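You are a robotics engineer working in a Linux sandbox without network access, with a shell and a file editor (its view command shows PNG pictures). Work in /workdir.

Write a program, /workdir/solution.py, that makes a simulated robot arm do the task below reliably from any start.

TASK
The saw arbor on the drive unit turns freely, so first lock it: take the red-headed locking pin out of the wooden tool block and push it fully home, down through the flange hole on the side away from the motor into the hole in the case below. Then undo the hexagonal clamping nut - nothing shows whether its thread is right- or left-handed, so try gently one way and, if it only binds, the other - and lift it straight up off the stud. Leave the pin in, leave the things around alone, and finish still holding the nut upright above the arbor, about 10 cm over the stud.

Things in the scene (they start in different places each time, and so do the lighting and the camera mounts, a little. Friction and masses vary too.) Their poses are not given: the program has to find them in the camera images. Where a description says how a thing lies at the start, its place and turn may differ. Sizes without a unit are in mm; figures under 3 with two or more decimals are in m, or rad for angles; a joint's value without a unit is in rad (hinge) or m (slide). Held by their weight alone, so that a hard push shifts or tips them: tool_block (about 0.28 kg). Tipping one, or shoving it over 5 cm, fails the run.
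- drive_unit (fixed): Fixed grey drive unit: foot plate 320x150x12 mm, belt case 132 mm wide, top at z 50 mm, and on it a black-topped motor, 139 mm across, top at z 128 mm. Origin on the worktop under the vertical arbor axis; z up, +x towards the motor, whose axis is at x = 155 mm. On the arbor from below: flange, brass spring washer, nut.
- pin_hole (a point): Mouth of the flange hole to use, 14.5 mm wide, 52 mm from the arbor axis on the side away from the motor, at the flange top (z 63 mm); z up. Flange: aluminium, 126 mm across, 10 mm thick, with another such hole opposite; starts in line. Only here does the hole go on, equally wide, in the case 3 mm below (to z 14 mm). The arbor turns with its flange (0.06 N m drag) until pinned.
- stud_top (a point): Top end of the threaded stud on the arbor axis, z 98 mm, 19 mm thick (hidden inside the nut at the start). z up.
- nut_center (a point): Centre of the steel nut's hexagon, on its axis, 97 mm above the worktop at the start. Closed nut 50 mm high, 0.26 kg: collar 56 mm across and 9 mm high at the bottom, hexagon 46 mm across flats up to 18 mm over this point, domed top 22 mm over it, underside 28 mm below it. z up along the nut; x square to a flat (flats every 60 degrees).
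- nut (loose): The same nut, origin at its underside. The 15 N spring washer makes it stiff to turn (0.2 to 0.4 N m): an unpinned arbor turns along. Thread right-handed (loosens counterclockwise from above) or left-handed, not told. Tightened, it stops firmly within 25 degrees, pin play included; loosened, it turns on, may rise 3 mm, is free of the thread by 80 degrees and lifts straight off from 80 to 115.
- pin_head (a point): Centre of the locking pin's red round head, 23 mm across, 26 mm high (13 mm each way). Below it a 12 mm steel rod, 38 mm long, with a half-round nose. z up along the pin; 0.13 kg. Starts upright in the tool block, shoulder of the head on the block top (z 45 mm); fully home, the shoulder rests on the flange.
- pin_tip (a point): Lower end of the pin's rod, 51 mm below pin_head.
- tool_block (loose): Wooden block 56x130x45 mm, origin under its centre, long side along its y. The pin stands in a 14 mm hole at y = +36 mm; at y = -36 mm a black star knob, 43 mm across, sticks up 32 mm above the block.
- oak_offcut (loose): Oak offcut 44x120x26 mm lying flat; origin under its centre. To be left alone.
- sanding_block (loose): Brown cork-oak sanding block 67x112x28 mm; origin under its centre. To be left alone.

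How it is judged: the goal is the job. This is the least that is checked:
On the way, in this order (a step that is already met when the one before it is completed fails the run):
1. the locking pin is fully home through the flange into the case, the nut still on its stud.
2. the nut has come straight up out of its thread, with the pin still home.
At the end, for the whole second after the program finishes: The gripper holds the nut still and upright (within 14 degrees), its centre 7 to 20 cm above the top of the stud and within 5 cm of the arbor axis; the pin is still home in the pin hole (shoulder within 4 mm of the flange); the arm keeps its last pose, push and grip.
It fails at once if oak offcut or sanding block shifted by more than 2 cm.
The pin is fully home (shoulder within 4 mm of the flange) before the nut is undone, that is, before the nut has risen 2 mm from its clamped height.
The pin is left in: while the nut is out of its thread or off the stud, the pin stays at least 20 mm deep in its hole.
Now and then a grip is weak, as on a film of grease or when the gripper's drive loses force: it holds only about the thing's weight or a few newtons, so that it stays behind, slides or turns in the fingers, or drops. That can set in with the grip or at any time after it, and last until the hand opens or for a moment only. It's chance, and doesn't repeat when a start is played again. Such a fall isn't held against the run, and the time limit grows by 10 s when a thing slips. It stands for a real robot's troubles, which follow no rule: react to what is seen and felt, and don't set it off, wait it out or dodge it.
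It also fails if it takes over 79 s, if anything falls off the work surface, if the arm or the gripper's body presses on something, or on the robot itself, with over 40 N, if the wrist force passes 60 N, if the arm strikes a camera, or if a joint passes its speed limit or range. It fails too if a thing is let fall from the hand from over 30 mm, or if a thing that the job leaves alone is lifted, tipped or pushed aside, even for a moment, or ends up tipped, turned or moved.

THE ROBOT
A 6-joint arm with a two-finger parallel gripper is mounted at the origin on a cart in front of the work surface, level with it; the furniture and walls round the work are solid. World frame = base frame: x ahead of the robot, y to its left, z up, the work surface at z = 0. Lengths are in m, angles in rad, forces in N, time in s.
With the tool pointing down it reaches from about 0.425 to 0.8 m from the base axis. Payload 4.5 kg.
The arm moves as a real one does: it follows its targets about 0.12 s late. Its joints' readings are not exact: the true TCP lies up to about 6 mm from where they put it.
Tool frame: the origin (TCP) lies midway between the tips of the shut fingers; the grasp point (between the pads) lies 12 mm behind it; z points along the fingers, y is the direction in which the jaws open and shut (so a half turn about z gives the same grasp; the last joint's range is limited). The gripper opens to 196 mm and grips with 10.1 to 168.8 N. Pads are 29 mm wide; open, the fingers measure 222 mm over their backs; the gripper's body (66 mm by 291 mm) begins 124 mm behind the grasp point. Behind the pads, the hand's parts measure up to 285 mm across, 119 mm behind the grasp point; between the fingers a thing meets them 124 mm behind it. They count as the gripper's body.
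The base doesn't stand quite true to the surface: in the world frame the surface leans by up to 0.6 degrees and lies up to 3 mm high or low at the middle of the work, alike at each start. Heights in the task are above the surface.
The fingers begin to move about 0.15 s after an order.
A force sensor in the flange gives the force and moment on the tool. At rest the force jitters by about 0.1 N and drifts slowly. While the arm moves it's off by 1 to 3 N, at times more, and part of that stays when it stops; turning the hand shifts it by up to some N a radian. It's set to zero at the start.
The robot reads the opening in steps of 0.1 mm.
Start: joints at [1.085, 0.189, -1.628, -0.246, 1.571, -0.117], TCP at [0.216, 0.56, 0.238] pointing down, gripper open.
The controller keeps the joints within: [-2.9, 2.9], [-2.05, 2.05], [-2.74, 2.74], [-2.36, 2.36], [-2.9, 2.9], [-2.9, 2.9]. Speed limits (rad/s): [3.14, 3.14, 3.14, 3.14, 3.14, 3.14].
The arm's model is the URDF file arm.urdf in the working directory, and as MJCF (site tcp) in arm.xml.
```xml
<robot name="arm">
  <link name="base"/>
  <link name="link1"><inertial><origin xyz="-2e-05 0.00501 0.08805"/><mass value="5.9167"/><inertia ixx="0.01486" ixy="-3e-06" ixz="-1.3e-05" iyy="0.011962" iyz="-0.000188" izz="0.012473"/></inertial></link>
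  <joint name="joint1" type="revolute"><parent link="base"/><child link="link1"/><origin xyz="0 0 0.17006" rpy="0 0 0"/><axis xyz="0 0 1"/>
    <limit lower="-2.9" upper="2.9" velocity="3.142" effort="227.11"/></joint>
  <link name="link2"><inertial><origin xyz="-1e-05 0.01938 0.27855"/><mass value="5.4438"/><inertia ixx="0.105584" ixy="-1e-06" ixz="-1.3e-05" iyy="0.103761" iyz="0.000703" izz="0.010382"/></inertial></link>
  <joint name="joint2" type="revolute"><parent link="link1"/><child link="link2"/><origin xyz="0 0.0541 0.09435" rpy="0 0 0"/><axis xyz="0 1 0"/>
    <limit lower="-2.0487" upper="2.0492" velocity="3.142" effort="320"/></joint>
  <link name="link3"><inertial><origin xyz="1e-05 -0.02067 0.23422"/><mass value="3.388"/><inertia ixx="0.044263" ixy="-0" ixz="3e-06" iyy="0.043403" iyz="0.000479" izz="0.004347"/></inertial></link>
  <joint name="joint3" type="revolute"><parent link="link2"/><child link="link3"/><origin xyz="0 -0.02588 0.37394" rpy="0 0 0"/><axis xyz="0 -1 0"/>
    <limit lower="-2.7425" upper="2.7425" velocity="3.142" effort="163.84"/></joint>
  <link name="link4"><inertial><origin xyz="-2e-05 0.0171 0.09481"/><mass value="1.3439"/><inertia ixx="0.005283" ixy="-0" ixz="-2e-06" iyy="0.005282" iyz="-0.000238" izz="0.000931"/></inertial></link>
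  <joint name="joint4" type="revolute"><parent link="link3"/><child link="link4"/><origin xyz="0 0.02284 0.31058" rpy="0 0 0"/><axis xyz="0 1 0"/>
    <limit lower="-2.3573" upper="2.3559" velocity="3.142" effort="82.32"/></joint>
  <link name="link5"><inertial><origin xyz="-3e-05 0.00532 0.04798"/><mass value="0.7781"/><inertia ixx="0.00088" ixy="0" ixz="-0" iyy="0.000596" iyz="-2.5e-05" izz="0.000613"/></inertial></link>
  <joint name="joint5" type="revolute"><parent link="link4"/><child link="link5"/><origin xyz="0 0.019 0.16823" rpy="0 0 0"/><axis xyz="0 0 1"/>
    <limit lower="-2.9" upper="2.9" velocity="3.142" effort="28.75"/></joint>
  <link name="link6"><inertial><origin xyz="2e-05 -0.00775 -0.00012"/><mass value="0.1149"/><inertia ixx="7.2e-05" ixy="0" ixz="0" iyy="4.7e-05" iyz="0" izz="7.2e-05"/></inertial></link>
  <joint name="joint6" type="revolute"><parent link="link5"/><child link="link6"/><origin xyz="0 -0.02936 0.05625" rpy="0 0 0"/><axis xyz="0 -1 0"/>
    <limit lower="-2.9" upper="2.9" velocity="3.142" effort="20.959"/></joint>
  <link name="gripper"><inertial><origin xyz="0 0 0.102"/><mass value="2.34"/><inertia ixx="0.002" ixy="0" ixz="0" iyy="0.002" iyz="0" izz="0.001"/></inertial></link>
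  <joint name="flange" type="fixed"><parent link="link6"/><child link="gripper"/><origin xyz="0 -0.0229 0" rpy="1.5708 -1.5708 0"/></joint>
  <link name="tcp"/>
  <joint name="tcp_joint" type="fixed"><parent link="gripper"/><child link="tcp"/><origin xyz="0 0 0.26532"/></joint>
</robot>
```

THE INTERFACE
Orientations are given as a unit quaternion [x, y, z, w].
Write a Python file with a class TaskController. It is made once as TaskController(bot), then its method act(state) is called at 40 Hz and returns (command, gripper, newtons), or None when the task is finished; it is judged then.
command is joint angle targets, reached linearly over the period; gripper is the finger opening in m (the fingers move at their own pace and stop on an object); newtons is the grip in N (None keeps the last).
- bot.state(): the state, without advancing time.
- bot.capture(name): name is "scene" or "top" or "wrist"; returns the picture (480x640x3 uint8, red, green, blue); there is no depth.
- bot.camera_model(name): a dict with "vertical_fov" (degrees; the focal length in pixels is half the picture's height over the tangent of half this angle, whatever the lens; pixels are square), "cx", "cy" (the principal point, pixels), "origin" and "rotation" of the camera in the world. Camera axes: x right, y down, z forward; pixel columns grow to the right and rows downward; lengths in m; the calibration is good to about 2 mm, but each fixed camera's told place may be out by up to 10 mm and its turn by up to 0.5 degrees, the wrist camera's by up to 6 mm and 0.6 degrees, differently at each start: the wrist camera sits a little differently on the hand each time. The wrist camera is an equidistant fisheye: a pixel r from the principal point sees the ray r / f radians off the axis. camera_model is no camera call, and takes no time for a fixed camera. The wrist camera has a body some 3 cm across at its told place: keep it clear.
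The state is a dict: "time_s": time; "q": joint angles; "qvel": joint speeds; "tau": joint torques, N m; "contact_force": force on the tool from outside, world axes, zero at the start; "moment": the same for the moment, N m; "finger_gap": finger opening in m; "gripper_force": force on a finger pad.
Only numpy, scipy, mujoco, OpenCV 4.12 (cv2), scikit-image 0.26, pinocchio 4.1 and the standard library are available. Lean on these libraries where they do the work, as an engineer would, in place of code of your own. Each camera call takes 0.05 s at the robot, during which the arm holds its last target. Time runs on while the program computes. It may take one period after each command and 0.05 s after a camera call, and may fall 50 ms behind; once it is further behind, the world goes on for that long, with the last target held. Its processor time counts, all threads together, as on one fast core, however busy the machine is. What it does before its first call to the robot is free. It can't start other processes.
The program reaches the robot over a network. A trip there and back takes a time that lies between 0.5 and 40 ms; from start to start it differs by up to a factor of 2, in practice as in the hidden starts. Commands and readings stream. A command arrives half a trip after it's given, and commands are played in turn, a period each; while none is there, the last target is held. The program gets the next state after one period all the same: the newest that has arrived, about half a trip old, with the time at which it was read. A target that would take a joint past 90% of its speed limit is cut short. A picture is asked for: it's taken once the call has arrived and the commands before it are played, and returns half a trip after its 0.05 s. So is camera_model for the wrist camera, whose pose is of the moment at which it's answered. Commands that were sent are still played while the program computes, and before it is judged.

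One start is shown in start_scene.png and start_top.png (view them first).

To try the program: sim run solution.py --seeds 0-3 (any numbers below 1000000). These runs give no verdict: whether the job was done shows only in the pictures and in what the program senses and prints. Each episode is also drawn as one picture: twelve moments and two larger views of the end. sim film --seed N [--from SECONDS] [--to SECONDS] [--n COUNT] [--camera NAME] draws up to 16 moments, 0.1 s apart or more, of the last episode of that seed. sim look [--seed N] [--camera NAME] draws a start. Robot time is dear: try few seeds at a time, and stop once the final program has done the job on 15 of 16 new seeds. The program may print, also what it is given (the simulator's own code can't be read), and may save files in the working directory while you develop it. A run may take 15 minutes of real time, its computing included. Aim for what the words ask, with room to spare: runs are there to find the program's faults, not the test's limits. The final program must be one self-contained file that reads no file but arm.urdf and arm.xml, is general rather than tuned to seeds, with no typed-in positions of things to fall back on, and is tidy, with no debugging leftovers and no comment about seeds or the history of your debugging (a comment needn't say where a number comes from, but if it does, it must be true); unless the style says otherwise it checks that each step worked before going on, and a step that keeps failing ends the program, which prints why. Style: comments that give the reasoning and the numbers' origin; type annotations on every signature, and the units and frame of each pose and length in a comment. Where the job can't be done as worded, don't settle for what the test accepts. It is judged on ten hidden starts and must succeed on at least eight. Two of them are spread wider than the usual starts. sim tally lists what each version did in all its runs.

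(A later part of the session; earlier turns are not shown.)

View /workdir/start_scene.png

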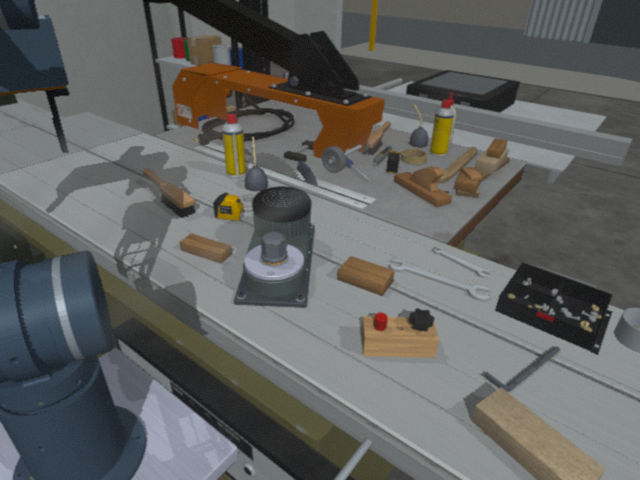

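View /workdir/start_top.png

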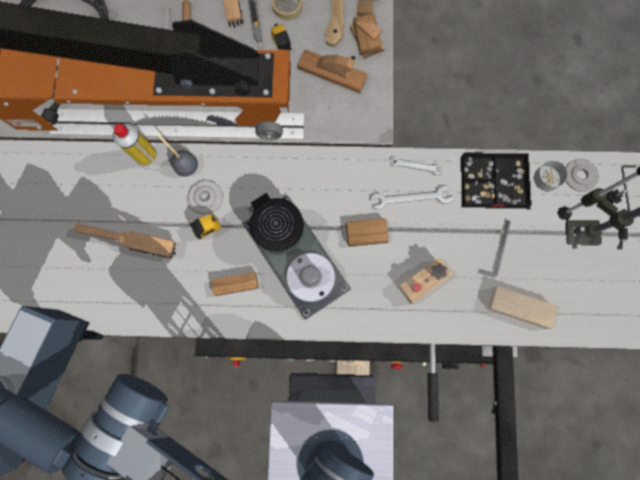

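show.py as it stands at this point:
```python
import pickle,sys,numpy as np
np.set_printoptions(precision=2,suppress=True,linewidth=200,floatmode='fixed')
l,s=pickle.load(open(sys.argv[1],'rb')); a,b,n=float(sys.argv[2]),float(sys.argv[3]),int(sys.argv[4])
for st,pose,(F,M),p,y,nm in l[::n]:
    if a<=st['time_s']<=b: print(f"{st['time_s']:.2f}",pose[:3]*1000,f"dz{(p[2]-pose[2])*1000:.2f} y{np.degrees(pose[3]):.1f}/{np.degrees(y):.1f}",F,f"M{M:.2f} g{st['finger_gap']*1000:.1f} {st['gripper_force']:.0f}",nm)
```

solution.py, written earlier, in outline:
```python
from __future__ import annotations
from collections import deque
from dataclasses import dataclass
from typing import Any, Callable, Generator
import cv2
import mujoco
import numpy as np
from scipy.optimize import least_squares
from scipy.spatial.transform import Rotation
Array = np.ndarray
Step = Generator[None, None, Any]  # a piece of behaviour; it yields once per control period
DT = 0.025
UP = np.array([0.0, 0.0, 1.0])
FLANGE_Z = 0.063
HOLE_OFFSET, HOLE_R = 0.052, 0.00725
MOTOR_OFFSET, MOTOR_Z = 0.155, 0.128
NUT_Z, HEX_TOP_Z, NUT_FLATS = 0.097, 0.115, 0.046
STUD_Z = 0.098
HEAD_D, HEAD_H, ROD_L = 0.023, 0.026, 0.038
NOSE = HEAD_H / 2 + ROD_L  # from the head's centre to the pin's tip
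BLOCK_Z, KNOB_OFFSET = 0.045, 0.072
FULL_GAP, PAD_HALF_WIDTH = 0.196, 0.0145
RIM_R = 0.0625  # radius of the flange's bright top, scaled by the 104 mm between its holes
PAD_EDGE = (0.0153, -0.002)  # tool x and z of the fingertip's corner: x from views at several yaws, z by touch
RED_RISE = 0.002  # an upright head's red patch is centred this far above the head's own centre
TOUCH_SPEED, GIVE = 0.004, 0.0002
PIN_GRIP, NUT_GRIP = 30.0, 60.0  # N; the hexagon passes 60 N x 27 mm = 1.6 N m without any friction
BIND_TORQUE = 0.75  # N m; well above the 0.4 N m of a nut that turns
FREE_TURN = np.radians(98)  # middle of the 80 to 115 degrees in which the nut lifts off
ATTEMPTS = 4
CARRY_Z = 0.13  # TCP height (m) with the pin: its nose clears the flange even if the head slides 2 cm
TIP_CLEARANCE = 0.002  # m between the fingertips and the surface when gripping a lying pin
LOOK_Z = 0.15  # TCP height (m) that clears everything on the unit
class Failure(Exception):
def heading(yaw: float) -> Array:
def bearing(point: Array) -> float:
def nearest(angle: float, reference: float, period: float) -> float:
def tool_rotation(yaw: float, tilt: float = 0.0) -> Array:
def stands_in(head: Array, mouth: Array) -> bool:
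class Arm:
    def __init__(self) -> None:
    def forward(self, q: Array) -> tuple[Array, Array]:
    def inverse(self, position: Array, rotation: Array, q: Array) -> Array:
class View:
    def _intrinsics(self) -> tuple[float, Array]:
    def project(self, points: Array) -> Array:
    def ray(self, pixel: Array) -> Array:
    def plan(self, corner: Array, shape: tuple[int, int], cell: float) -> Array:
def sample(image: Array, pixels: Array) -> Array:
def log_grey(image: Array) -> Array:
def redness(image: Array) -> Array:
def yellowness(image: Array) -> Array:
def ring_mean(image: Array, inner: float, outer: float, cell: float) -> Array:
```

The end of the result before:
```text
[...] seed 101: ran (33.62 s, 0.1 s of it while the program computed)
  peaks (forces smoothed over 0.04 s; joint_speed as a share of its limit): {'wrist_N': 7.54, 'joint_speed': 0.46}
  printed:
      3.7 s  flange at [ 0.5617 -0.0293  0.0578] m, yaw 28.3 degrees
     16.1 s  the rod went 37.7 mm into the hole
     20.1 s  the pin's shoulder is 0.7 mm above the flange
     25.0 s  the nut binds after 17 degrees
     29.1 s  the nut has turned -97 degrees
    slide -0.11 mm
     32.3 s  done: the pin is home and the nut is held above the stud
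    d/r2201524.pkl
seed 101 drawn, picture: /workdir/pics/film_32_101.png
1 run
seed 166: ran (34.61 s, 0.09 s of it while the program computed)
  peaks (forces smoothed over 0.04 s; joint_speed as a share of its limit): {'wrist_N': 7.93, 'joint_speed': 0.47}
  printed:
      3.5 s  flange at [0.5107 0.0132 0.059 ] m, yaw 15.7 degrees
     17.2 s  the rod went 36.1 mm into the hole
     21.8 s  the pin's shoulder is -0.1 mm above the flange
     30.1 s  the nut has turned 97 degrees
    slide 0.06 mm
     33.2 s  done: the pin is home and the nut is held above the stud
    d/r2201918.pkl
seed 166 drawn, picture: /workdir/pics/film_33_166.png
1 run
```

```bash
cd /workdir; python3 show.py d/r2200683.pkl 7.3 8.5 3; python3 -c "
from solution import *
import pickle
for f in ['2200146','2200683','2201100','2201524']:
    n,im,st,m,lens,*_=pickle.load(open(f'd/r{f}.pkl','rb'))[1][-1]
    print([round(1000*nut_slide(View(im,lens,*m,True),View(np.roll(im,-k,0),lens,*m,True)),1) for k in (1,2,4,7)])
"; sim run solution.py --seeds 1000-1007
```

```text
7.33 [ 494.50 -258.72   48.53] dz0.32 y-60.0/-60.0 [ 0.14  0.00 -0.21] M0.00 g50.0 0 lock_arbor/transfer_pin/draw_pin/tare/wait
7.40 [ 494.50 -258.72   48.53] dz0.22 y-60.0/-60.0 [ 0.08  0.03 -0.24] M-0.00 g50.0 0 lock_arbor/transfer_pin/draw_pin/tare/wait
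7.47 [ 494.50 -258.72   48.53] dz0.14 y-60.0/-60.0 [-0.13 -0.05  0.15] M-0.00 g50.0 0 lock_arbor/transfer_pin/draw_pin/fingers
7.55 [ 494.50 -258.72   48.53] dz0.09 y-60.0/-60.0 [ 0.08 -0.15 -0.17] M0.00 g50.0 0 lock_arbor/transfer_pin/draw_pin/fingers
7.62 [ 494.50 -258.72   48.53] dz0.05 y-60.0/-60.0 [ 0.11  0.13 -0.03] M0.00 g50.0 0 lock_arbor/transfer_pin/draw_pin/fingers
7.70 [ 494.50 -258.72   48.53] dz0.03 y-60.0/-60.0 [-0.18  0.01  0.11] M-0.00 g41.0 0 lock_arbor/transfer_pin/draw_pin/fingers
7.78 [ 494.50 -258.72   48.53] dz0.02 y-60.0/-60.0 [ 0.06 -0.12  0.05] M0.01 g26.0 0 lock_arbor/transfer_pin/draw_pin/fingers
7.85 [ 494.50 -258.72   48.53] dz0.03 y-60.0/-60.0 [-0.14  0.04  0.49] M0.01 g22.2 30 lock_arbor/transfer_pin/draw_pin/fingers
7.97 [ 494.50 -258.72   48.73] dz-0.17 y-60.0/-60.0 [-0.06 -0.13  0.38] M-0.00 g22.2 30 lock_arbor/transfer_pin/draw_pin/while_true
8.05 [ 494.50 -258.72   48.26] dz0.30 y-60.0/-60.0 [-0.32  0.05  0.55] M0.01 g22.8 3 lock_arbor/transfer_pin/fingers
8.12 [ 494.50 -258.72   48.26] dz0.27 y-60.0/-60.0 [-0.10  0.10  0.36] M0.01 g22.9 2 lock_arbor/transfer_pin/fingers
8.20 [ 494.50 -258.72   48.26] dz0.11 y-60.0/-60.0 [ 0.07 -0.08  0.25] M0.01 g24.5 0 lock_arbor/transfer_pin/fingers
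8.28 [ 494.50 -258.72   48.26] dz0.02 y-60.0/-60.0 [-0.14 -0.03  0.26] M-0.00 g35.2 0 lock_arbor/transfer_pin/fingers
8.35 [ 494.50 -258.72   48.26] dz0.01 y-60.0/-60.0 [-0.13 -0.22  0.07] M0.01 g39.0 0 lock_arbor/transfer_pin/fingers
8.43 [ 494.50 -258.72   48.26] dz0.01 y-60.0/-60.0 [-0.36 -0.32  0.28] M0.01 g39.8 0 lock_arbor/transfer_pin/fingers
8.50 [ 494.50 -258.72   48.31] dz-0.04 y-60.0/-60.0 [-0.34 -0.10  0.06] M0.00 g39.9 0 lock_arbor/search_head/move_z/move/follow
[2.2, 4.7, 10.1, 16.4]
[2.3, 4.7, 10.6, 18.9]
[2.1, 4.3, 9.3, 17.0]
[2.3, 4.6, 9.4, 15.7]
seed 1000: ran (34.73 s, 0.07 s of it while the program computed)
  peaks (forces smoothed over 0.04 s; joint_speed as a share of its limit): {'wrist_N': 9.55, 'joint_speed': 0.44}
  printed:
      3.2 s  flange at [0.5857 0.1472 0.0594] m, yaw 14.7 degrees
     17.1 s  the rod went 38.4 mm into the hole
     21.2 s  the pin's shoulder is -0.1 mm above the flange
     26.2 s  the nut binds after 17 degrees
     30.3 s  the nut has turned -97 degrees
     33.4 s  done: the pin is home and the nut is held above the stud
seed 1001: ran (35.7 s, 0.06 s of it while the program computed)
  peaks (forces smoothed over 0.04 s; joint_speed as a share of its limit): {'wrist_N': 7.62, 'joint_speed': 0.45}
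  printed:
      3.4 s  flange at [0.5115 0.0654 0.0585] m, yaw 36.6 degrees
     18.0 s  the rod went 37.0 mm into the hole
     22.2 s  the pin's shoulder is 0.5 mm above the flange
     27.1 s  the nut binds after 17 degrees
     31.2 s  the nut has turned -97 degrees
     34.4 s  done: the pin is home and the nut is held above the stud
seed 1002: ran (37.03 s, 0.07 s of it while the program computed)
  peaks (forces smoothed over 0.04 s; joint_speed as a share of its limit): {'wrist_N': 7.92, 'joint_speed': 0.62}
  printed:
      3.6 s  flange at [ 0.4969 -0.0491  0.0577] m, yaw 21.5 degrees
     16.8 s  the rod went 37.6 mm into the hole
     20.7 s  the pin's shoulder is 0.9 mm above the flange
     26.1 s  the nut slipped or did not come free; gripping it anew
     32.5 s  the nut has turned 97 degrees
     35.7 s  done: the pin is home and the nut is held above the stud
seed 1003: ran (33.81 s, 0.07 s of it while the program computed)
  peaks (forces smoothed over 0.04 s; joint_speed as a share of its limit): {'wrist_N': 8.11, 'joint_speed': 0.48}
  printed:
      3.3 s  flange at [0.4627 0.047  0.0583] m, yaw 30.2 degrees
     16.1 s  the rod went 36.6 mm into the hole
     20.3 s  the pin's shoulder is 0.8 mm above the flange
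     25.2 s  the nut binds after 17 degrees
     29.3 s  the nut has turned -97 degrees
     32.5 s  done: the pin is home and the nut is held above the stud
seed 1004: ran (37.38 s, 0.06 s of it while the program computed)
  peaks (forces smoothed over 0.04 s; joint_speed as a share of its limit): {'wrist_N': 7.98, 'joint_speed': 0.61}
  printed:
      3.5 s  flange at [0.5117 0.0047 0.0586] m, yaw 20.7 degrees
     16.8 s  the rod went 37.5 mm into the hole
     21.0 s  the pin's shoulder is 0.3 mm above the flange
     24.2 s  the nut slipped or did not come free; gripping it anew
     32.9 s  the nut has turned 97 degrees
     36.0 s  done: the pin is home and the nut is held above the stud
seed 1005: ran (34.77 s, 0.05 s of it while the program computed)
  peaks (forces smoothed over 0.04 s; joint_speed as a share of its limit): {'wrist_N': 7.91, 'joint_speed': 0.51}
  printed:
      3.3 s  flange at [0.469  0.056  0.0595] m, yaw 29.6 degrees
     17.3 s  the rod went 36.3 mm into the hole
     21.9 s  the pin's shoulder is -0.3 mm above the flange
     30.2 s  the nut has turned 97 degrees
     33.4 s  done: the pin is home and the nut is held above the stud
seed 1006: ran (35.17 s, 0.06 s of it while the program computed)
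  peaks (forces smoothed over 0.04 s; joint_speed as a share of its limit): {'wrist_N': 8.11, 'joint_speed': 0.43}
  printed:
      3.3 s  flange at [0.5859 0.1041 0.0584] m, yaw 16.1 degrees
     17.4 s  the rod went 37.0 mm into the hole
     21.6 s  the pin's shoulder is 0.7 mm above the flange
     26.6 s  the nut binds after 17 degrees
     30.7 s  the nut has turned -96 degrees
     33.8 s  done: the pin is home and the nut is held above the stud
seed 1007: ran (33.77 s, 0.05 s of it while the program computed)
  peaks (forces smoothed over 0.04 s; joint_speed as a share of its limit): {'wrist_N': 8.18, 'joint_speed': 0.66}
  printed:
      3.3 s  flange at [0.5231 0.0668 0.0582] m, yaw 14.4 degrees
     17.0 s  the rod went 37.5 mm into the hole
     21.0 s  the pin's shoulder is 0.9 mm above the flange
     29.3 s  the nut has turned 97 degrees
     32.4 s  done: the pin is home and the nut is held above the stud
seed 1000 drawn, picture: /workdir/pics/film_41_1000.png
seed 1001 drawn, picture: /workdir/pics/film_41_1001.png
seed 1002 drawn, picture: /workdir/pics/film_41_1002.png
seed 1003 drawn, picture: /workdir/pics/film_41_1003.png
seed 1004 drawn, picture: /workdir/pics/film_41_1004.png
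seed 1005 drawn, picture: /workdir/pics/film_41_1005.png
seed 1006 drawn, picture: /workdir/pics/film_41_1006.png
seed 1007 drawn, picture: /workdir/pics/film_41_1007.png
8 run
```

```bash
cd /workdir; sim run solution.py --seeds 1008-1015 | grep -v "flange at\|printed\|drawn"; python3 -c "
import cv2,glob,numpy as np
t=[]
for s in range(1000,1016):
    im=cv2.imread(glob.glob(f'pics/film_*_{s}.png')[0])
    a=im[20:200,70:250];b=im[470:650,970:1150];w=im[800:960,220:400]; w=cv2.resize(w,(180,180))
    x=np.hstack([a,b,w]).copy(); cv2.putText(x,str(s),(2,175),0,.5,(0,0,255),2); t.append(x)
for k in (0,1): cv2.imwrite(f'm{k}.png',cv2.resize(np.vstack([np.hstack(t[i:i+2]) for i in range(8*k,8*k+8,2)]),None,fx=1.5,fy=1.5,interpolation=cv2.INTER_CUBIC))"; sim tally solution.py
```

View /workdir/m0.png

View /workdir/m1.png

```text
seed 1008: ran (33.72 s, 0.06 s of it while the program computed)
  peaks (forces smoothed over 0.04 s; joint_speed as a share of its limit): {'wrist_N': 7.04, 'joint_speed': 0.45}
     16.6 s  the rod went 37.3 mm into the hole
     20.9 s  the pin's shoulder is -0.2 mm above the flange
     29.2 s  the nut has turned 97 degrees
     32.4 s  done: the pin is home and the nut is held above the stud
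seed 1009: ran (33.85 s, 0.07 s of it while the program computed)
  peaks (forces smoothed over 0.04 s; joint_speed as a share of its limit): {'wrist_N': 7.14, 'joint_speed': 0.43}
     17.1 s  the rod went 37.3 mm into the hole
     21.1 s  the pin's shoulder is 1.3 mm above the flange
     29.4 s  the nut has turned 97 degrees
     32.5 s  done: the pin is home and the nut is held above the stud
seed 1010: ran (33.05 s, 0.06 s of it while the program computed)
  peaks (forces smoothed over 0.04 s; joint_speed as a share of its limit): {'wrist_N': 7.86, 'joint_speed': 0.63}
     16.1 s  the rod went 37.2 mm into the hole
     20.2 s  the pin's shoulder is 0.7 mm above the flange
     28.5 s  the nut has turned 97 degrees
     31.7 s  done: the pin is home and the nut is held above the stud
seed 1011: ran (34.38 s, 0.06 s of it while the program computed)
  peaks (forces smoothed over 0.04 s; joint_speed as a share of its limit): {'wrist_N': 7.6, 'joint_speed': 0.57}
     17.3 s  the rod went 36.7 mm into the hole
     21.6 s  the pin's shoulder is 0.4 mm above the flange
     29.9 s  the nut has turned 97 degrees
     33.0 s  done: the pin is home and the nut is held above the stud
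seed 1012: ran (32.86 s)
  peaks (forces smoothed over 0.04 s; joint_speed as a share of its limit): {'wrist_N': 7.78, 'joint_speed': 0.58}
     15.9 s  the rod went 38.1 mm into the hole
     20.0 s  the pin's shoulder is -0.0 mm above the flange
     28.4 s  the nut has turned 97 degrees
     31.5 s  done: the pin is home and the nut is held above the stud
seed 1013: ran (35.23 s, 0.06 s of it while the program computed)
  peaks (forces smoothed over 0.04 s; joint_speed as a share of its limit): {'wrist_N': 7.62, 'joint_speed': 0.58}
     17.6 s  the rod went 37.0 mm into the hole
     21.7 s  the pin's shoulder is 1.2 mm above the flange
     26.6 s  the nut binds after 17 degrees
     30.7 s  the nut has turned -97 degrees
     33.9 s  done: the pin is home and the nut is held above the stud
seed 1014: ran (35.36 s, 0.07 s of it while the program computed)
  peaks (forces smoothed over 0.04 s; joint_speed as a share of its limit): {'wrist_N': 5.97, 'joint_speed': 0.66}
     18.5 s  the rod went 41.9 mm into the hole
     22.6 s  the pin's shoulder is 0.3 mm above the flange
     30.9 s  the nut has turned 97 degrees
     34.0 s  done: the pin is home and the nut is held above the stud
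seed 1015: ran (35.9 s, 0.06 s of it while the program computed)
  peaks (forces smoothed over 0.04 s; joint_speed as a share of its limit): {'wrist_N': 26.41, 'joint_speed': 0.66}
     16.4 s  the rod went 30.0 mm into the hole
     22.4 s  the pin's shoulder is 0.4 mm above the flange
     27.3 s  the nut binds after 17 degrees
     31.4 s  the nut has turned -96 degrees
     34.5 s  done: the pin is home and the nut is held above the stud
8 run
version 1, p0.py: 1 runs, on seeds 0; peak wrist force 0 N, highest fall 0 mm, largest shift of a thing to be left alone 0 mm
version 2, p1.py: 3 runs, on seeds 0,20,23; peak wrist force 4 N, highest fall 0 mm, largest shift of a thing to be left alone 0 mm
version 3, dev.py: 1 runs, on seeds 0; peak wrist force 47 N, highest fall 0 mm, largest shift of a thing to be left alone 0 mm
version 4, dev.py: 3 runs, on seeds 0-2; peak wrist force 8 N, highest fall 0 mm, largest shift of a thing to be left alone 1 mm
version 5, f1.py: 4 runs, on seeds 3-6; peak wrist force 3 N, highest fall 812 mm, largest shift of a thing to be left alone 1 mm
version 6, f2.py: 3 runs, on seeds 7-9; peak wrist force 12 N, highest fall 76 mm, largest shift of a thing to be left alone 0 mm
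version 7, f1.py: 3 runs, on seeds 6,9-10; peak wrist force 8 N, highest fall 0 mm, largest shift of a thing to be left alone 1 mm
version 8, f1.py: 4 runs, on seeds 11-14; peak wrist force 41 N, highest fall 70 mm, largest shift of a thing to be left alone 4 mm
version 9, f1.py: 3 runs, on seeds 12-14; peak wrist force 47 N, highest fall 70 mm, largest shift of a thing to be left alone 6 mm
version 10, f2.py: 3 runs, on seeds 116,121,159; peak wrist force 15 N, highest fall 53 mm, largest shift of a thing to be left alone 2 mm
version 11, dev.py: 5 runs, on seeds 20,101,111,141,166; peak wrist force 8 N, highest fall 0 mm, largest shift of a thing to be left alone 1 mm
version 12, solution.py as it stands: 16 runs, on seeds 1000-1015; peak wrist force 26 N, highest fall 0 mm, largest shift of a thing to be left alone 2 mm
```

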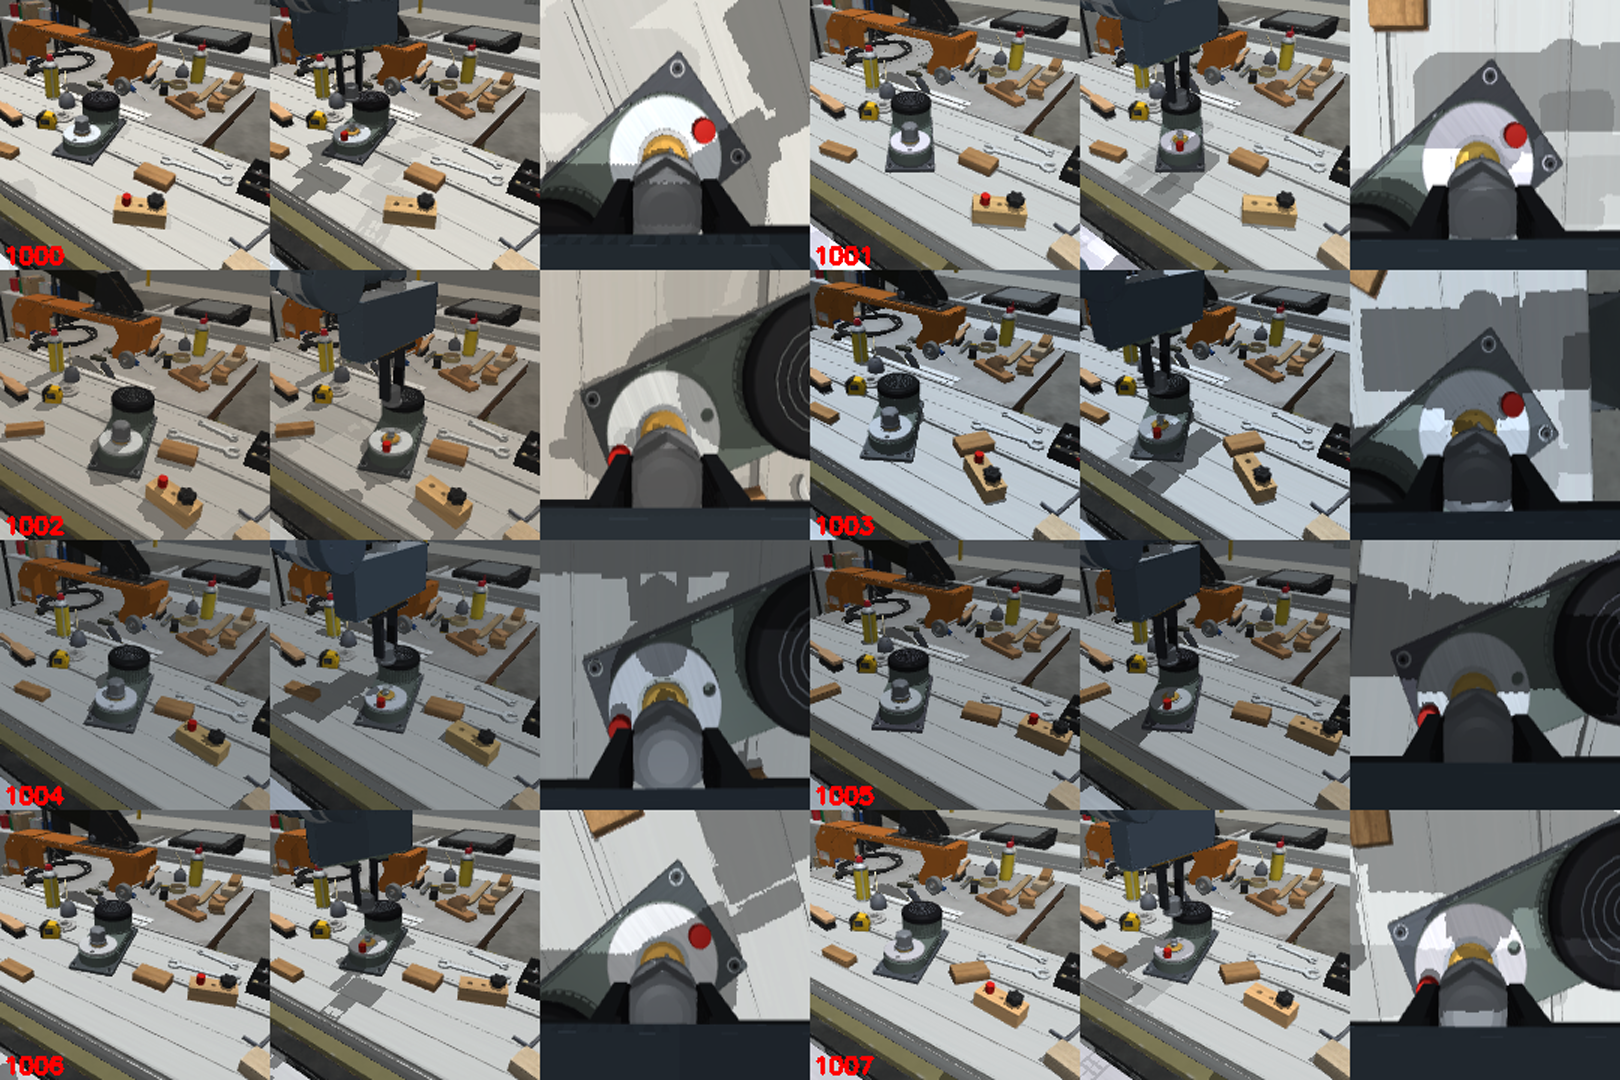

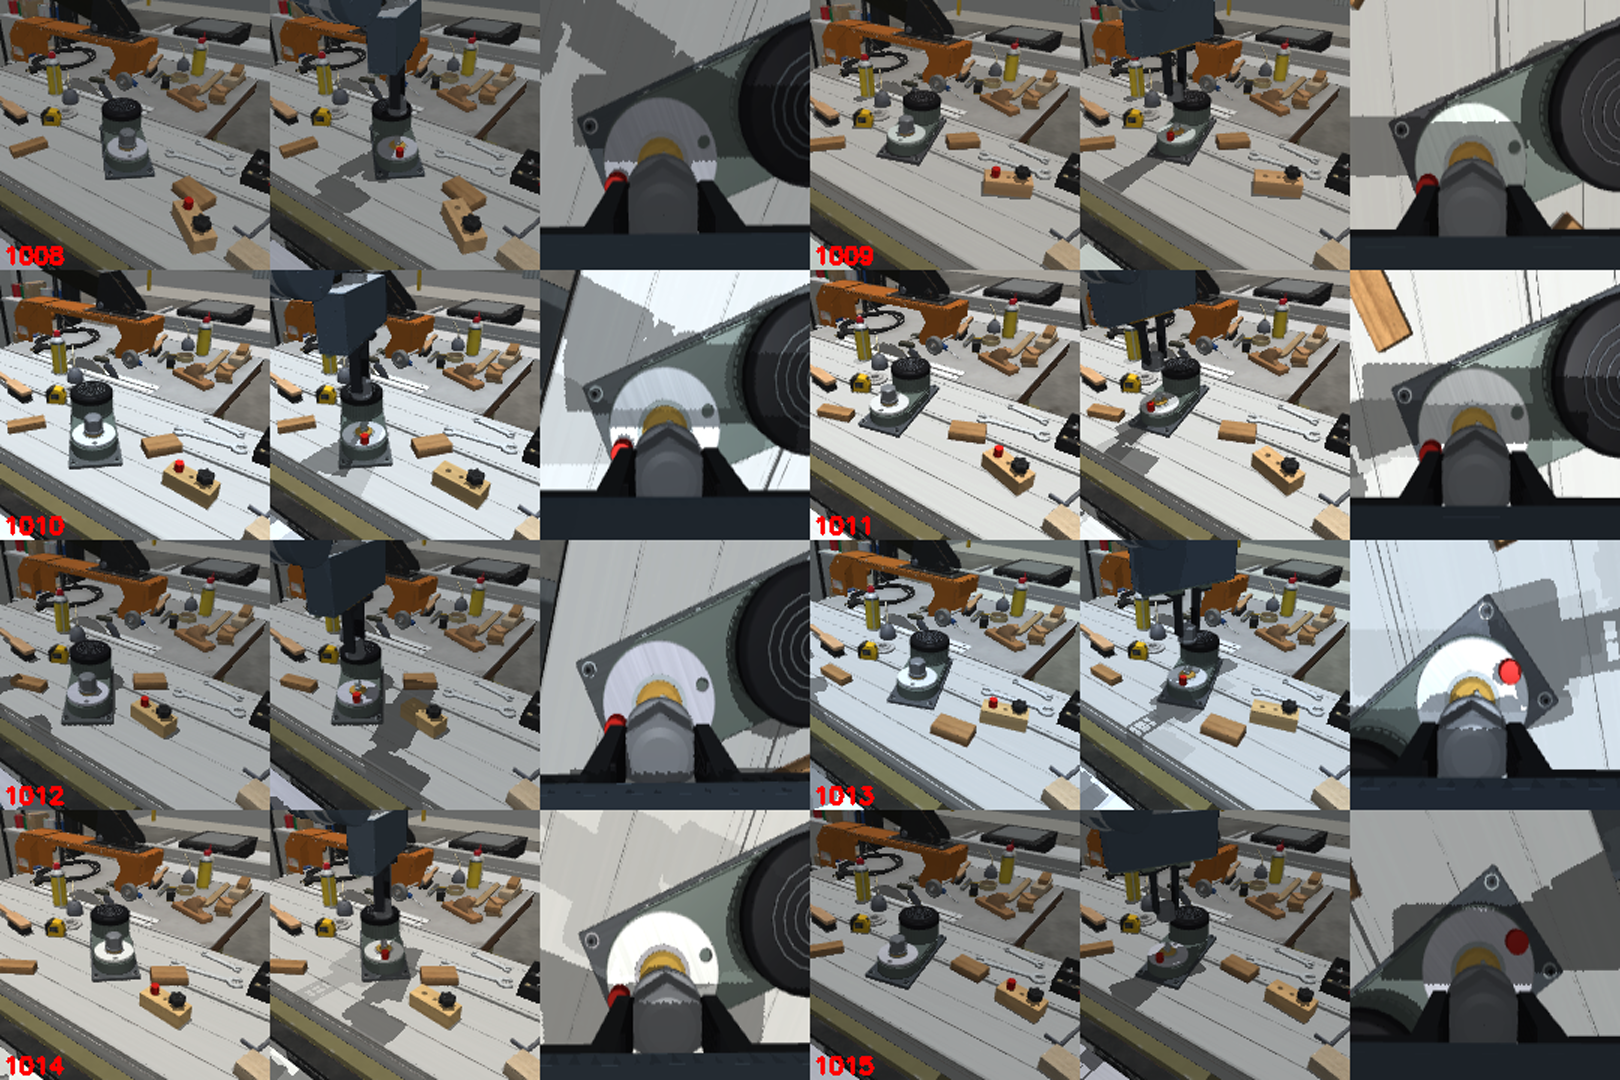

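```bash
cd /workdir; sed -n 318,745p solution.py
```

```bash
cd /workdir; sim tally solution.py | tail -1; grep -n -i "seed\|debug\|pickle\|open(" solution.py; awk 'length>120' solution.py; python3 - <<'E'
import ast,re
s=open('solution.py').read(); t=ast.parse(s)
print('unannotated',[f.name for f in ast.walk(t) if isinstance(f,ast.FunctionDef) and (f.returns is None or any(a.annotation is None and a.arg!='self' for a in f.args.args))])
names={f.name for f in ast.walk(t) if isinstance(f,ast.FunctionDef)}|set(re.findall(r'\b[A-Z][A-Z_]{2,}\b',s))
print('used once',[n for n in names if len(re.findall(r'\b'+n+r'\b',s))<2])
E
```

```text
    """
    cell, half, search = 0.001, 105, 30
    score = flange_score(view.plan(centre - [half * cell, half * cell, 0], (2 * half + 1,) * 2, cell), cell)
    score = score[half - search:half + search + 1, half - search:half + search + 1]
    centre = centre + cell * np.array([*np.subtract(np.unravel_index(score.argmax(), score.shape), search), 0])

    rim = np.array([heading(a) for a in np.linspace(0, 2 * np.pi, 72, endpoint=False)])
    yaws = yaw + np.radians(np.arange(-25, 25.5, 1.0))
    spots = np.array([[centre + side * HOLE_OFFSET * heading(a) + 0.005 * d for side in (-1, 1) for d in rim[::9]]
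                      for a in yaws])
    yaw = yaws[sample(log_grey(view.image), view.project(spots)).mean(1).argmin()]

    # A hole's wall that faces the camera can be as bright as the flange, so that side is left out.
    holes = []
    for side in (-1, 1):
        sight = view.origin - (centre + side * HOLE_OFFSET * heading(yaw))
        holes.append((side, rim[::3][rim[::3] @ sight > -0.04 * np.linalg.norm(sight)]))
    normals = np.vstack([-rim] + [edge for _, edge in holes])

    def outline(x: Array) -> tuple[Array, Array]:
        points = x[:3] + np.vstack([RIM_R * rim] + [side * HOLE_OFFSET * heading(x[3]) + HOLE_R * edge
                                                      for side, edge in holes])
        return view.project(points), view.project(points + 1e-4 * normals)

    x, share = fit_outline(view.image, outline, np.r_[centre, yaw], (5, 3, 2))
    if share < 0.5:
        raise Failure("the wrist camera does not show the flange clearly")
    return x[:3], float(x[3])


def find_head(view: View, near: Array, radius: float) -> Array | None:
    """Centre pixel of the red blob that is seen within `radius` of the point `near`, or None."""
    red = cv2.GaussianBlur(redness(view.image), (0, 0), 0.7)
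    pixel = view.project(near)
    per_metre = np.linalg.norm(view.project(near + 0.001 * view.rotation[:, 0]) - pixel) / 0.001
    _, _, stats, centres = cv2.connectedComponentsWithStats((red > 0.13).astype(np.uint8))
    size = stats[1:, cv2.CC_STAT_AREA] / (np.pi * (HEAD_D / 2 * per_metre) ** 2)
    distance = np.linalg.norm(centres[1:] - pixel, axis=1) / per_metre
    fitting = np.flatnonzero((size > 0.4) & (size < 2.5) & (distance < radius))
    return centres[1 + fitting[distance[fitting].argmin()]] if len(fitting) else None


def meet_plane(origin: Array, direction: Array, axis: int, value: float) -> Array:
    """The point of a ray whose coordinate `axis` equals `value` (m)."""
    return origin + direction * (value - origin[axis]) / direction[axis]


def triangulate(rays: list[tuple[Array, Array]]) -> Array:
    """The point nearest to all rays, each an origin and a unit direction."""
    across = [np.eye(3) - np.outer(d, d) for _, d in rays]
    return np.linalg.solve(sum(across), sum(a @ origin for a, (origin, _) in zip(across, rays)))


def fit_rod(view: View, head: Array) -> float:
    """Yaw from head to nose of a lying pin whose head is centred on `head` (world).

    The red head's outline gives the angle to a quarter turn; the rod's two edges tell the quarters apart.
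    """
    yaws = np.radians(np.arange(0, 360, 2.0))
    along = np.array([heading(a) for a in yaws])[:, None]
    across = np.cross(UP, along)
    corners = np.concatenate([0.0115 * i * along + 0.01 * j * across for i in (-1, 1) for j in (-1, 1)], axis=1)
    red = sample(redness(view.image), view.project(head + corners)).mean(1)
    grey = log_grey(view.image)
    rod = head + np.linspace(0.018, 0.043, 14)[:, None] * along
    profile = np.array([np.median(sample(grey, view.project(rod + d * across)), axis=1)
                        for d in np.arange(-0.008, 0.0081, 0.001)])
    contrast = np.abs(profile[2:] - profile[:-2])
    edges = np.sqrt(contrast[:4].max(0) * contrast[-4:].max(0))
    return float(yaws[(edges * np.maximum(red, 0)).argmax()])


def washer_shows(view: View, centre: Array) -> bool:
    """Whether brass is seen about the world point `centre`, as it is once the nut has left the stud."""
    return bool(np.mean(yellowness(view.plan(centre - [0.02, 0.02, 0], (41, 41), 0.001)) > 0.1) > 0.2)


def nut_slide(before: View, after: View) -> float:
    """How far (m) the held nut slid along the fingers between two pictures placed in the tool frame."""
    corner = np.array([-0.008, -0.015, -0.02])  # of a 3 cm square on the nut's top, between the fingers
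    first, second = (cv2.GaussianBlur(log_grey(view.plan(corner, (30, 30), 0.001)), (0, 0), 1.5)
                     for view in (before, after))
    slope = np.gradient(first + second, 0.001, axis=0) / 2
    shift = np.sum((first - second) * slope) / np.sum(slope ** 2)
    # The camera looks in at a slant, so a slide along z shows as a smaller shift along x.
    sight = corner + [0.015, 0.015, 0] - before.origin
    return float(shift * abs(sight[2] / sight[0]))


def fit_hexagon(view: View, top: Array) -> float:
    """Yaw (modulo 60 degrees) of a flat's normal, for the hexagon whose upper face is centred on `top` (world)."""
    grey = log_grey(view.image)
    yaws = np.radians(np.arange(0, 60, 1.0))
    angle = (yaws[:, None] + np.radians(np.arange(0, 360, 60)))[..., None]
    normal = np.stack([np.cos(angle), np.sin(angle), 0 * angle], -1)
    flats = top + NUT_FLATS / 2 * normal + np.linspace(-0.011, 0.011, 12)[:, None] * np.cross(UP, normal)
    # Each flat may lie a millimetre from where it is expected, but it has to be straight and parallel.
    profile = np.stack([sample(grey, view.project(flats + d * normal).reshape(len(yaws), -1, 2))
                        for d in np.arange(-0.002, 0.0021, 0.0004)]).reshape(-1, *flats.shape[:3])
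    # Median, clip and root keep one strong shadow edge from outvoting several faint true ones.
    rise = profile[2:] - profile[:-2]
    contrast = np.minimum(np.abs(np.median(rise, axis=-1)), np.abs(np.clip(rise, -0.3, 0.3).mean(-1)))
    score = np.sqrt(contrast).max(0).sum(1)
    score = sum(np.roll(score, k) * (3 - abs(k)) for k in range(-2, 3))
    return float(yaws[score.argmax()])


# ---------------------------------------------------------------- control

class TaskController:
    """Runs the job as one generator, which sets the targets and yields once per period."""

    def __init__(self, bot: Any) -> None:
        self.arm = Arm()
        self.bot = bot
        self.state = bot.state()
        self.q = np.array(self.state["q"])
        # Commanded TCP pose: world position (m), then yaw and tilt as in tool_rotation.
        position, rotation = self.arm.forward(self.q)
        self.pose = np.r_[position, bearing(rotation[:, 0]), 0.0]
        self.gap, self.grip = FULL_GAP, 20.0
        # The wrist camera in the tool frame: as told at first, corrected later.
        self.lens = bot.camera_model("wrist")
        self.mount = (rotation.T @ (self.lens["origin"] - position),
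                      rotation.T @ Rotation.from_quat(self.lens["rotation"]).as_matrix())
        # Force readings (world force and moment) are taken against `zero`, read at tool rotation `zero_rotation`.
        self.readings: deque[Array] = deque(maxlen=10)
        self.zero, self.zero_rotation = np.zeros(6), rotation
        self.unloaded = [(rotation, self.zero)]
        self.bias = np.zeros(3)
        self.flange, self.unit_yaw = np.zeros(3), 0.0  # world centre of the flange top, yaw to the motor
        self.turned, self.sense = 0.0, 1  # the nut's turn so far and the way being tried, counterclockwise from above
        self.job = self.run()

    def act(self, state: dict) -> tuple[Array, float, float] | None:
        self.state = state
        self.readings.append(np.r_[state["contact_force"], state["moment"]])
        try:
            next(self.job)
            self.q = self.arm.inverse(self.pose[:3], tool_rotation(*self.pose[3:]), self.q)
        except StopIteration:
            return None
        except Failure as failure:
            self.report(f"giving up: {failure}")
            return None
        return self.q, self.gap, self.grip

    def report(self, text: str) -> None:
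        print(f"{self.state['time_s']:5.1f} s  {text}")

    # ---- sensing

    def tcp(self) -> tuple[Array, Array]:
        """Measured world position and rotation of the TCP."""
        return self.arm.forward(self.state["q"])

    def yaw(self) -> float:
        """Measured yaw of the tool."""
        return nearest(bearing(self.tcp()[1][:, 0]), self.pose[3], 2 * np.pi)

    def fixed_view(self, name: str) -> View:
        """A fixed camera's picture, placed in the world."""
        lens = self.bot.camera_model(name)
        return View(self.bot.capture(name), lens, lens["origin"],
                    Rotation.from_quat(lens["rotation"]).as_matrix(), False)

    def hand_view(self) -> View:
        """A wrist picture, placed in the tool frame."""
        return View(self.bot.capture("wrist"), self.lens, *self.mount, True)

    def wrist_view(self) -> View:
        """A wrist picture, placed in the world; the arm has to be at rest."""
        image = self.bot.capture("wrist")
        position, rotation = self.arm.forward(self.bot.state()["q"])
        return View(image, self.lens, position + rotation @ self.mount[0], rotation @ self.mount[1], True)

    def tare(self, empty: bool) -> Step:
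        """Zero the force at rest. With an `empty` hand this also refines the sensor's bias.

        The bias is a vector fixed in the tool, so in world axes it swings by some N per radian of yaw.
        """
        yield from self.wait(self.readings.maxlen * DT)
        self.zero, self.zero_rotation = np.mean(self.readings, axis=0), self.tcp()[1]
        if empty:
            self.unloaded.append((self.zero_rotation, self.zero))
            turns = np.array([rotation for rotation, _ in self.unloaded])
            forces = np.array([zero[:3] for _, zero in self.unloaded])
            self.bias = np.linalg.lstsq((turns - turns.mean(0)).reshape(-1, 3), (forces - forces.mean(0)).ravel(),
                                        rcond=0.1)[0]

    def load(self) -> tuple[Array, float]:
        """World force on the tool (N) and moment about the vertical (N m) since the last tare."""
        reading = np.mean(list(self.readings)[-3:], axis=0) - self.zero
        return reading[:3] - (self.tcp()[1] - self.zero_rotation) @ self.bias, float(reading[5])

    # ---- moving

    def wait(self, seconds: float) -> Step:
        for _ in range(round(seconds / DT)):
            yield

    def settle(self) -> Step:
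        """Wait until the arm has caught up with its target."""
        for _ in range(40):
            yield
            if np.linalg.norm(self.tcp()[0] - self.pose[:3]) < 0.0006 and np.abs(self.state["qvel"]).max() < 0.012:
                return

    def follow(self, path: Callable[[float], Array], speed: float) -> Step:
        """Run along `path` (0..1 -> pose) with minimum jerk, peaking at `speed` (m/s) and 1.5 rad/s."""
        steps = np.diff([path(u) for u in np.linspace(0, 1, 11)], axis=0)
        length, turn = np.linalg.norm(steps[:, :3], axis=1).sum(), np.linalg.norm(steps[:, 3:], axis=1).sum()
        # A minimum-jerk move peaks at 1.875 times its mean speed; the root holds it to about 1.5 m/s^2.
        count = int(max(1.875 * length / speed, 1.875 * turn / 1.5, 2 * np.sqrt(length), 0.2) / DT) + 1
        for t in np.arange(1, count + 1) / count:
            self.pose = path(t ** 3 * (10 - 15 * t + 6 * t * t))
            yield

    def move(self, position: Array, yaw: float | None = None, speed: float = 0.4, tilt: float = 0.0) -> Step:
        """Straight move of the TCP to a world position."""
        start = self.pose.copy()
        goal = np.r_[position, start[3] if yaw is None else yaw, tilt]
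        yield from self.follow(lambda u: start + u * (goal - start), speed)

    def move_z(self, z: float, speed: float = 0.3) -> Step:
        """Straight up or down to world height `z` (m)."""
        yield from self.move(np.r_[self.pose[:2], z], speed=speed, tilt=self.pose[4])

    def carry(self, position: Array, yaw: float) -> Step:
        """Move to a world position in a straight line, bent only to keep the pin hole's distance from the nut."""
        start, goal = self.pose.copy(), np.r_[position, yaw, 0.0]
        clearance = np.linalg.norm(goal[:2] - self.flange[:2])

        def path(u: float) -> Array:
            pose = start + u * (goal - start)
            outward = pose[:2] - self.flange[:2]
            pose[:2] = self.flange[:2] + outward * max(1.0, clearance / np.linalg.norm(outward))
            return pose

        yield from self.follow(path, 0.35)

    def yield_sideways(self, force: Array) -> None:
        """Give way to a horizontal force beyond the sensor's 1 N of uncertainty."""
        size = np.linalg.norm(force[:2])
        if size > 1.0:
            self.pose[:2] += force[:2] / size * min(GIVE * (size - 1.0), 0.005) * DT

    def fingers(self, gap: float, grip: float, comply: bool = False) -> Step:
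        """Order an opening and wait for the fingers to stop, giving way sideways if told to `comply`."""
        self.gap, self.grip = gap, grip
        gaps: deque[float] = deque(maxlen=5)
        for tick in range(80):
            yield
            if comply:
                self.yield_sideways(self.load()[0])
            gaps.append(self.state["finger_gap"])
            if tick > 13 and np.ptp(gaps) < 0.0003:
                return

    def press(self, lowest: float, push: float, speed: Callable[[float], float], comply: bool) -> Step:
        """Go down at speed(TCP height) until a steady `push` (N) stops the tool or it passes the height `lowest`.

        Returns the measured TCP height. With `comply` the tool gives way sideways, so that a round nose finds a hole.
        """
        places: deque[Array] = deque(maxlen=16 if comply else 6)
        for _ in range(round(15 / DT)):
            force = self.load()[0]
            # Sideways force slows the descent too, so that a wedged pin has time to slide into line.
            resistance = force[2] + (0.5 * np.linalg.norm(force[:2]) if comply else 0)
            if resistance < 2.5:  # within the sensor's error while moving
                self.pose[2] -= DT * speed(self.pose[2])
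            else:  # between one and two times `push` the target rests, or it would hunt on a stiff contact
                self.pose[2] -= DT * GIVE * (np.clip(resistance, push, 2 * push) - resistance)
            if comply:
                self.yield_sideways(force)
            places.append(self.pose[:3].copy())
            still = len(places) == places.maxlen and np.ptp(places, axis=0).max() < 0.00015
            if (still and resistance > 0.7 * push) or self.pose[2] < lowest:
                break
            yield
        return float(self.tcp()[0][2])

    def put_back(self, seated: float, clear: float) -> Step:
        """Lower a thing that was lifted straight up from TCP height `seated`; below `clear` it may touch."""
        self.pose[2] = self.tcp()[0][2]
        if self.pose[2] > clear:
            yield from self.move_z(clear, speed=0.15)
        yield from self.press(seated + 0.002, 5.0, lambda z: 0.012, comply=True)

    def while_true(self, condition: Callable[[], bool], step: Step) -> Step:
        """Run `step` for as long as `condition` holds; returns whether it held to the end."""
        for _ in step:
            yield
            if not condition():
                return False
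        return True

    def between_fingers(self, width: float) -> bool:
        """Whether the fingers still stand on a thing of this width (m); the pads give by up to 1 mm."""
        return abs(self.state["finger_gap"] - width) < 0.002

    def gripping(self, width: float) -> bool:
        """Whether they also press on it with at least half the ordered force."""
        return self.between_fingers(width) and self.state["gripper_force"] > self.grip / 2

    # ---- the job

    def level(self, height: float) -> float:
        """World z of a height above the worktop, taken from the flange as seen."""
        return self.flange[2] - FLANGE_Z + height

    def hole(self) -> Array:
        """World position of the pin hole's mouth."""
        return self.flange - HOLE_OFFSET * heading(self.unit_yaw)

    def handy_yaw(self, yaw: float, place: Array) -> float:
        """`yaw` or its half turn: the nearer to the present yaw, if the last joint allows it at `place` (world)."""
        near = nearest(yaw, self.pose[3], np.pi)
        return near if abs(near - bearing(place)) < 2.3 else nearest(yaw, bearing(place), np.pi)

    def run(self) -> Step:
        top = self.fixed_view("top")
        self.flange, self.unit_yaw = find_unit(top)
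        head, knob_yaw = find_block(top)
        yield from self.survey_unit()
        yield from self.lock_arbor(head, knob_yaw)
        yield from self.remove_nut()
        self.report("done: the pin is home and the nut is held above the stud")

    def survey_unit(self) -> Step:
        """Calibrate the wrist camera, then measure the hole from the very pose in which the pin will enter it.

        The arm's position error is then the same when looking and when inserting, and drops out.
        """
        for aside in (0.0, 0.025, -0.025):  # another try has other shadows, and another background for the fingers
            shift = aside * heading(self.unit_yaw + np.pi / 2)
            try:
                yield from self.move(np.r_[self.hole()[:2], 0.2] + shift, self.unit_yaw, speed=0.65)
                yield from self.settle()
                self.mount = calibrate_on_fingers(self.hand_view(), self.state["finger_gap"])
                self.flange, self.unit_yaw = fit_flange(self.wrist_view(), self.flange, self.unit_yaw)
                yield from self.move(self.hole() + (ROD_L + 0.005) * UP + shift, self.unit_yaw)
                yield from self.settle()
                yield from self.tare(empty=True)
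                self.flange, self.unit_yaw = fit_flange(self.wrist_view(), self.flange, self.unit_yaw)
            except Failure as failure:
                self.report(str(failure))
                continue
            self.report(f"flange at {self.flange.round(4)} m, yaw {np.degrees(self.unit_yaw):.1f} degrees")
            yield from self.move_z(self.level(LOOK_Z))
            return
        raise Failure("the drive unit could not be measured")

    # ---- the pin

    def lock_arbor(self, head: Array, knob_yaw: float) -> Step:
        """Bring the pin home from the block, where its head is near the world point `head`.

        After a slip the pin is looked for, and the work goes on from wherever it is.
        """
        socket = np.r_[head[:2], self.level(BLOCK_Z)]  # world position of the mouth of the block's hole
        head = socket + HEAD_H / 2 * UP
        for _ in range(ATTEMPTS + 1):
            if stands_in(head, socket):
                # With the tool's x along the block, the jaws close across it, clear of the knob.
                yaw = self.handy_yaw(knob_yaw, socket)
                head = yield from self.sight_head(np.r_[head[:2], socket[2] + HEAD_H / 2], yaw)
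                if head is not None:
                    socket[:2] = head[:2]
                    head = yield from self.transfer_pin(head, yaw)
            elif stands_in(head, self.hole()):
                head = yield from self.transfer_pin(head, self.unit_yaw)
            else:
                head = yield from self.stand_pin_up(head, socket, knob_yaw)
            if head is None:
                self.report("the pin has slipped or is not where it should be; looking for it")
                head = yield from self.search_head()
            if stands_in(head, self.hole()):
                head = yield from self.seat_pin(head)
                proud = head[2] - HEAD_H / 2 - self.flange[2]
                self.report(f"the pin's shoulder is {1000 * proud:.1f} mm above the flange")
                if abs(proud) < 0.0025:
                    return
        raise Failure("the pin could not be brought home")

    def look_for_head(self, near: Array, radius: float, yaw: float, height: float, back: float) -> Step:
        """Look for the head within `radius` of `near` (world), the TCP at `height` and `back` behind it.

        Returns the world origin and direction of the ray to it, or None.
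        """
        yield from self.move(np.r_[(near - back * heading(yaw))[:2], self.level(height)], yaw)
        yield from self.settle()
        view = self.wrist_view()
        pixel = find_head(view, near, radius)
        return None if pixel is None else (view.origin, view.ray(pixel))

    def sight_head(self, near: Array, yaw: float) -> Step:
        """World centre of an upright head whose height is known, or None if it is not there."""
        self.gap = 0.06
        ray = yield from self.look_for_head(near, 0.035, yaw, LOOK_Z, 0.0)
        return None if ray is None else meet_plane(*ray, 2, near[2] + RED_RISE) - RED_RISE * UP

    def search_head(self) -> Step:
        """World centre of the head of a pin lost somewhere below the hand: a wide look, then two close ones."""
        self.gap = 0.1
        yield from self.move_z(max(self.pose[2], self.level(LOOK_Z)))
        lost = np.r_[self.pose[:2], self.level(HEAD_H)]
        # Backing off across the line from the base keeps the hand within its reach.
        yaw = self.handy_yaw(bearing(lost) + np.pi / 2, lost)
        for wide_back in (0.09, 0.25, -0.05):
            head, rays = lost, []
            for radius, height, back in ((0.35, 0.3, wide_back), (0.05, LOOK_Z, 0.08), (0.05, LOOK_Z, 0.0)):
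                ray = yield from self.look_for_head(head, radius, yaw, height, back)
                if ray is None:
                    break
                rays.append(ray)
                head = meet_plane(*ray, 2, head[2])
            else:
                head = triangulate(rays[1:]) - 0.004 * UP  # it reads about 4 mm high when checked by touch
                if -0.01 < head[2] - self.level(0) < MOTOR_Z:  # else it is some other red thing
                    self.report(f"the pin's head is at {head.round(4)} m")
                    return head
        raise Failure("the pin is nowhere to be seen")

    def holds_pin(self) -> bool:
        return self.between_fingers(HEAD_D)

    def head_in_hand(self, near: Array, axis: int) -> Array:
```

```text
version 12, solution.py as it stands: 16 runs, on seeds 1000-1015; peak wrist force 26 N, highest fall 0 mm, largest shift of a thing to be left alone 2 mm
unannotated []
used once ['INTER_CUBIC', 'act', 'ZXY', 'CC_STAT_AREA']
```

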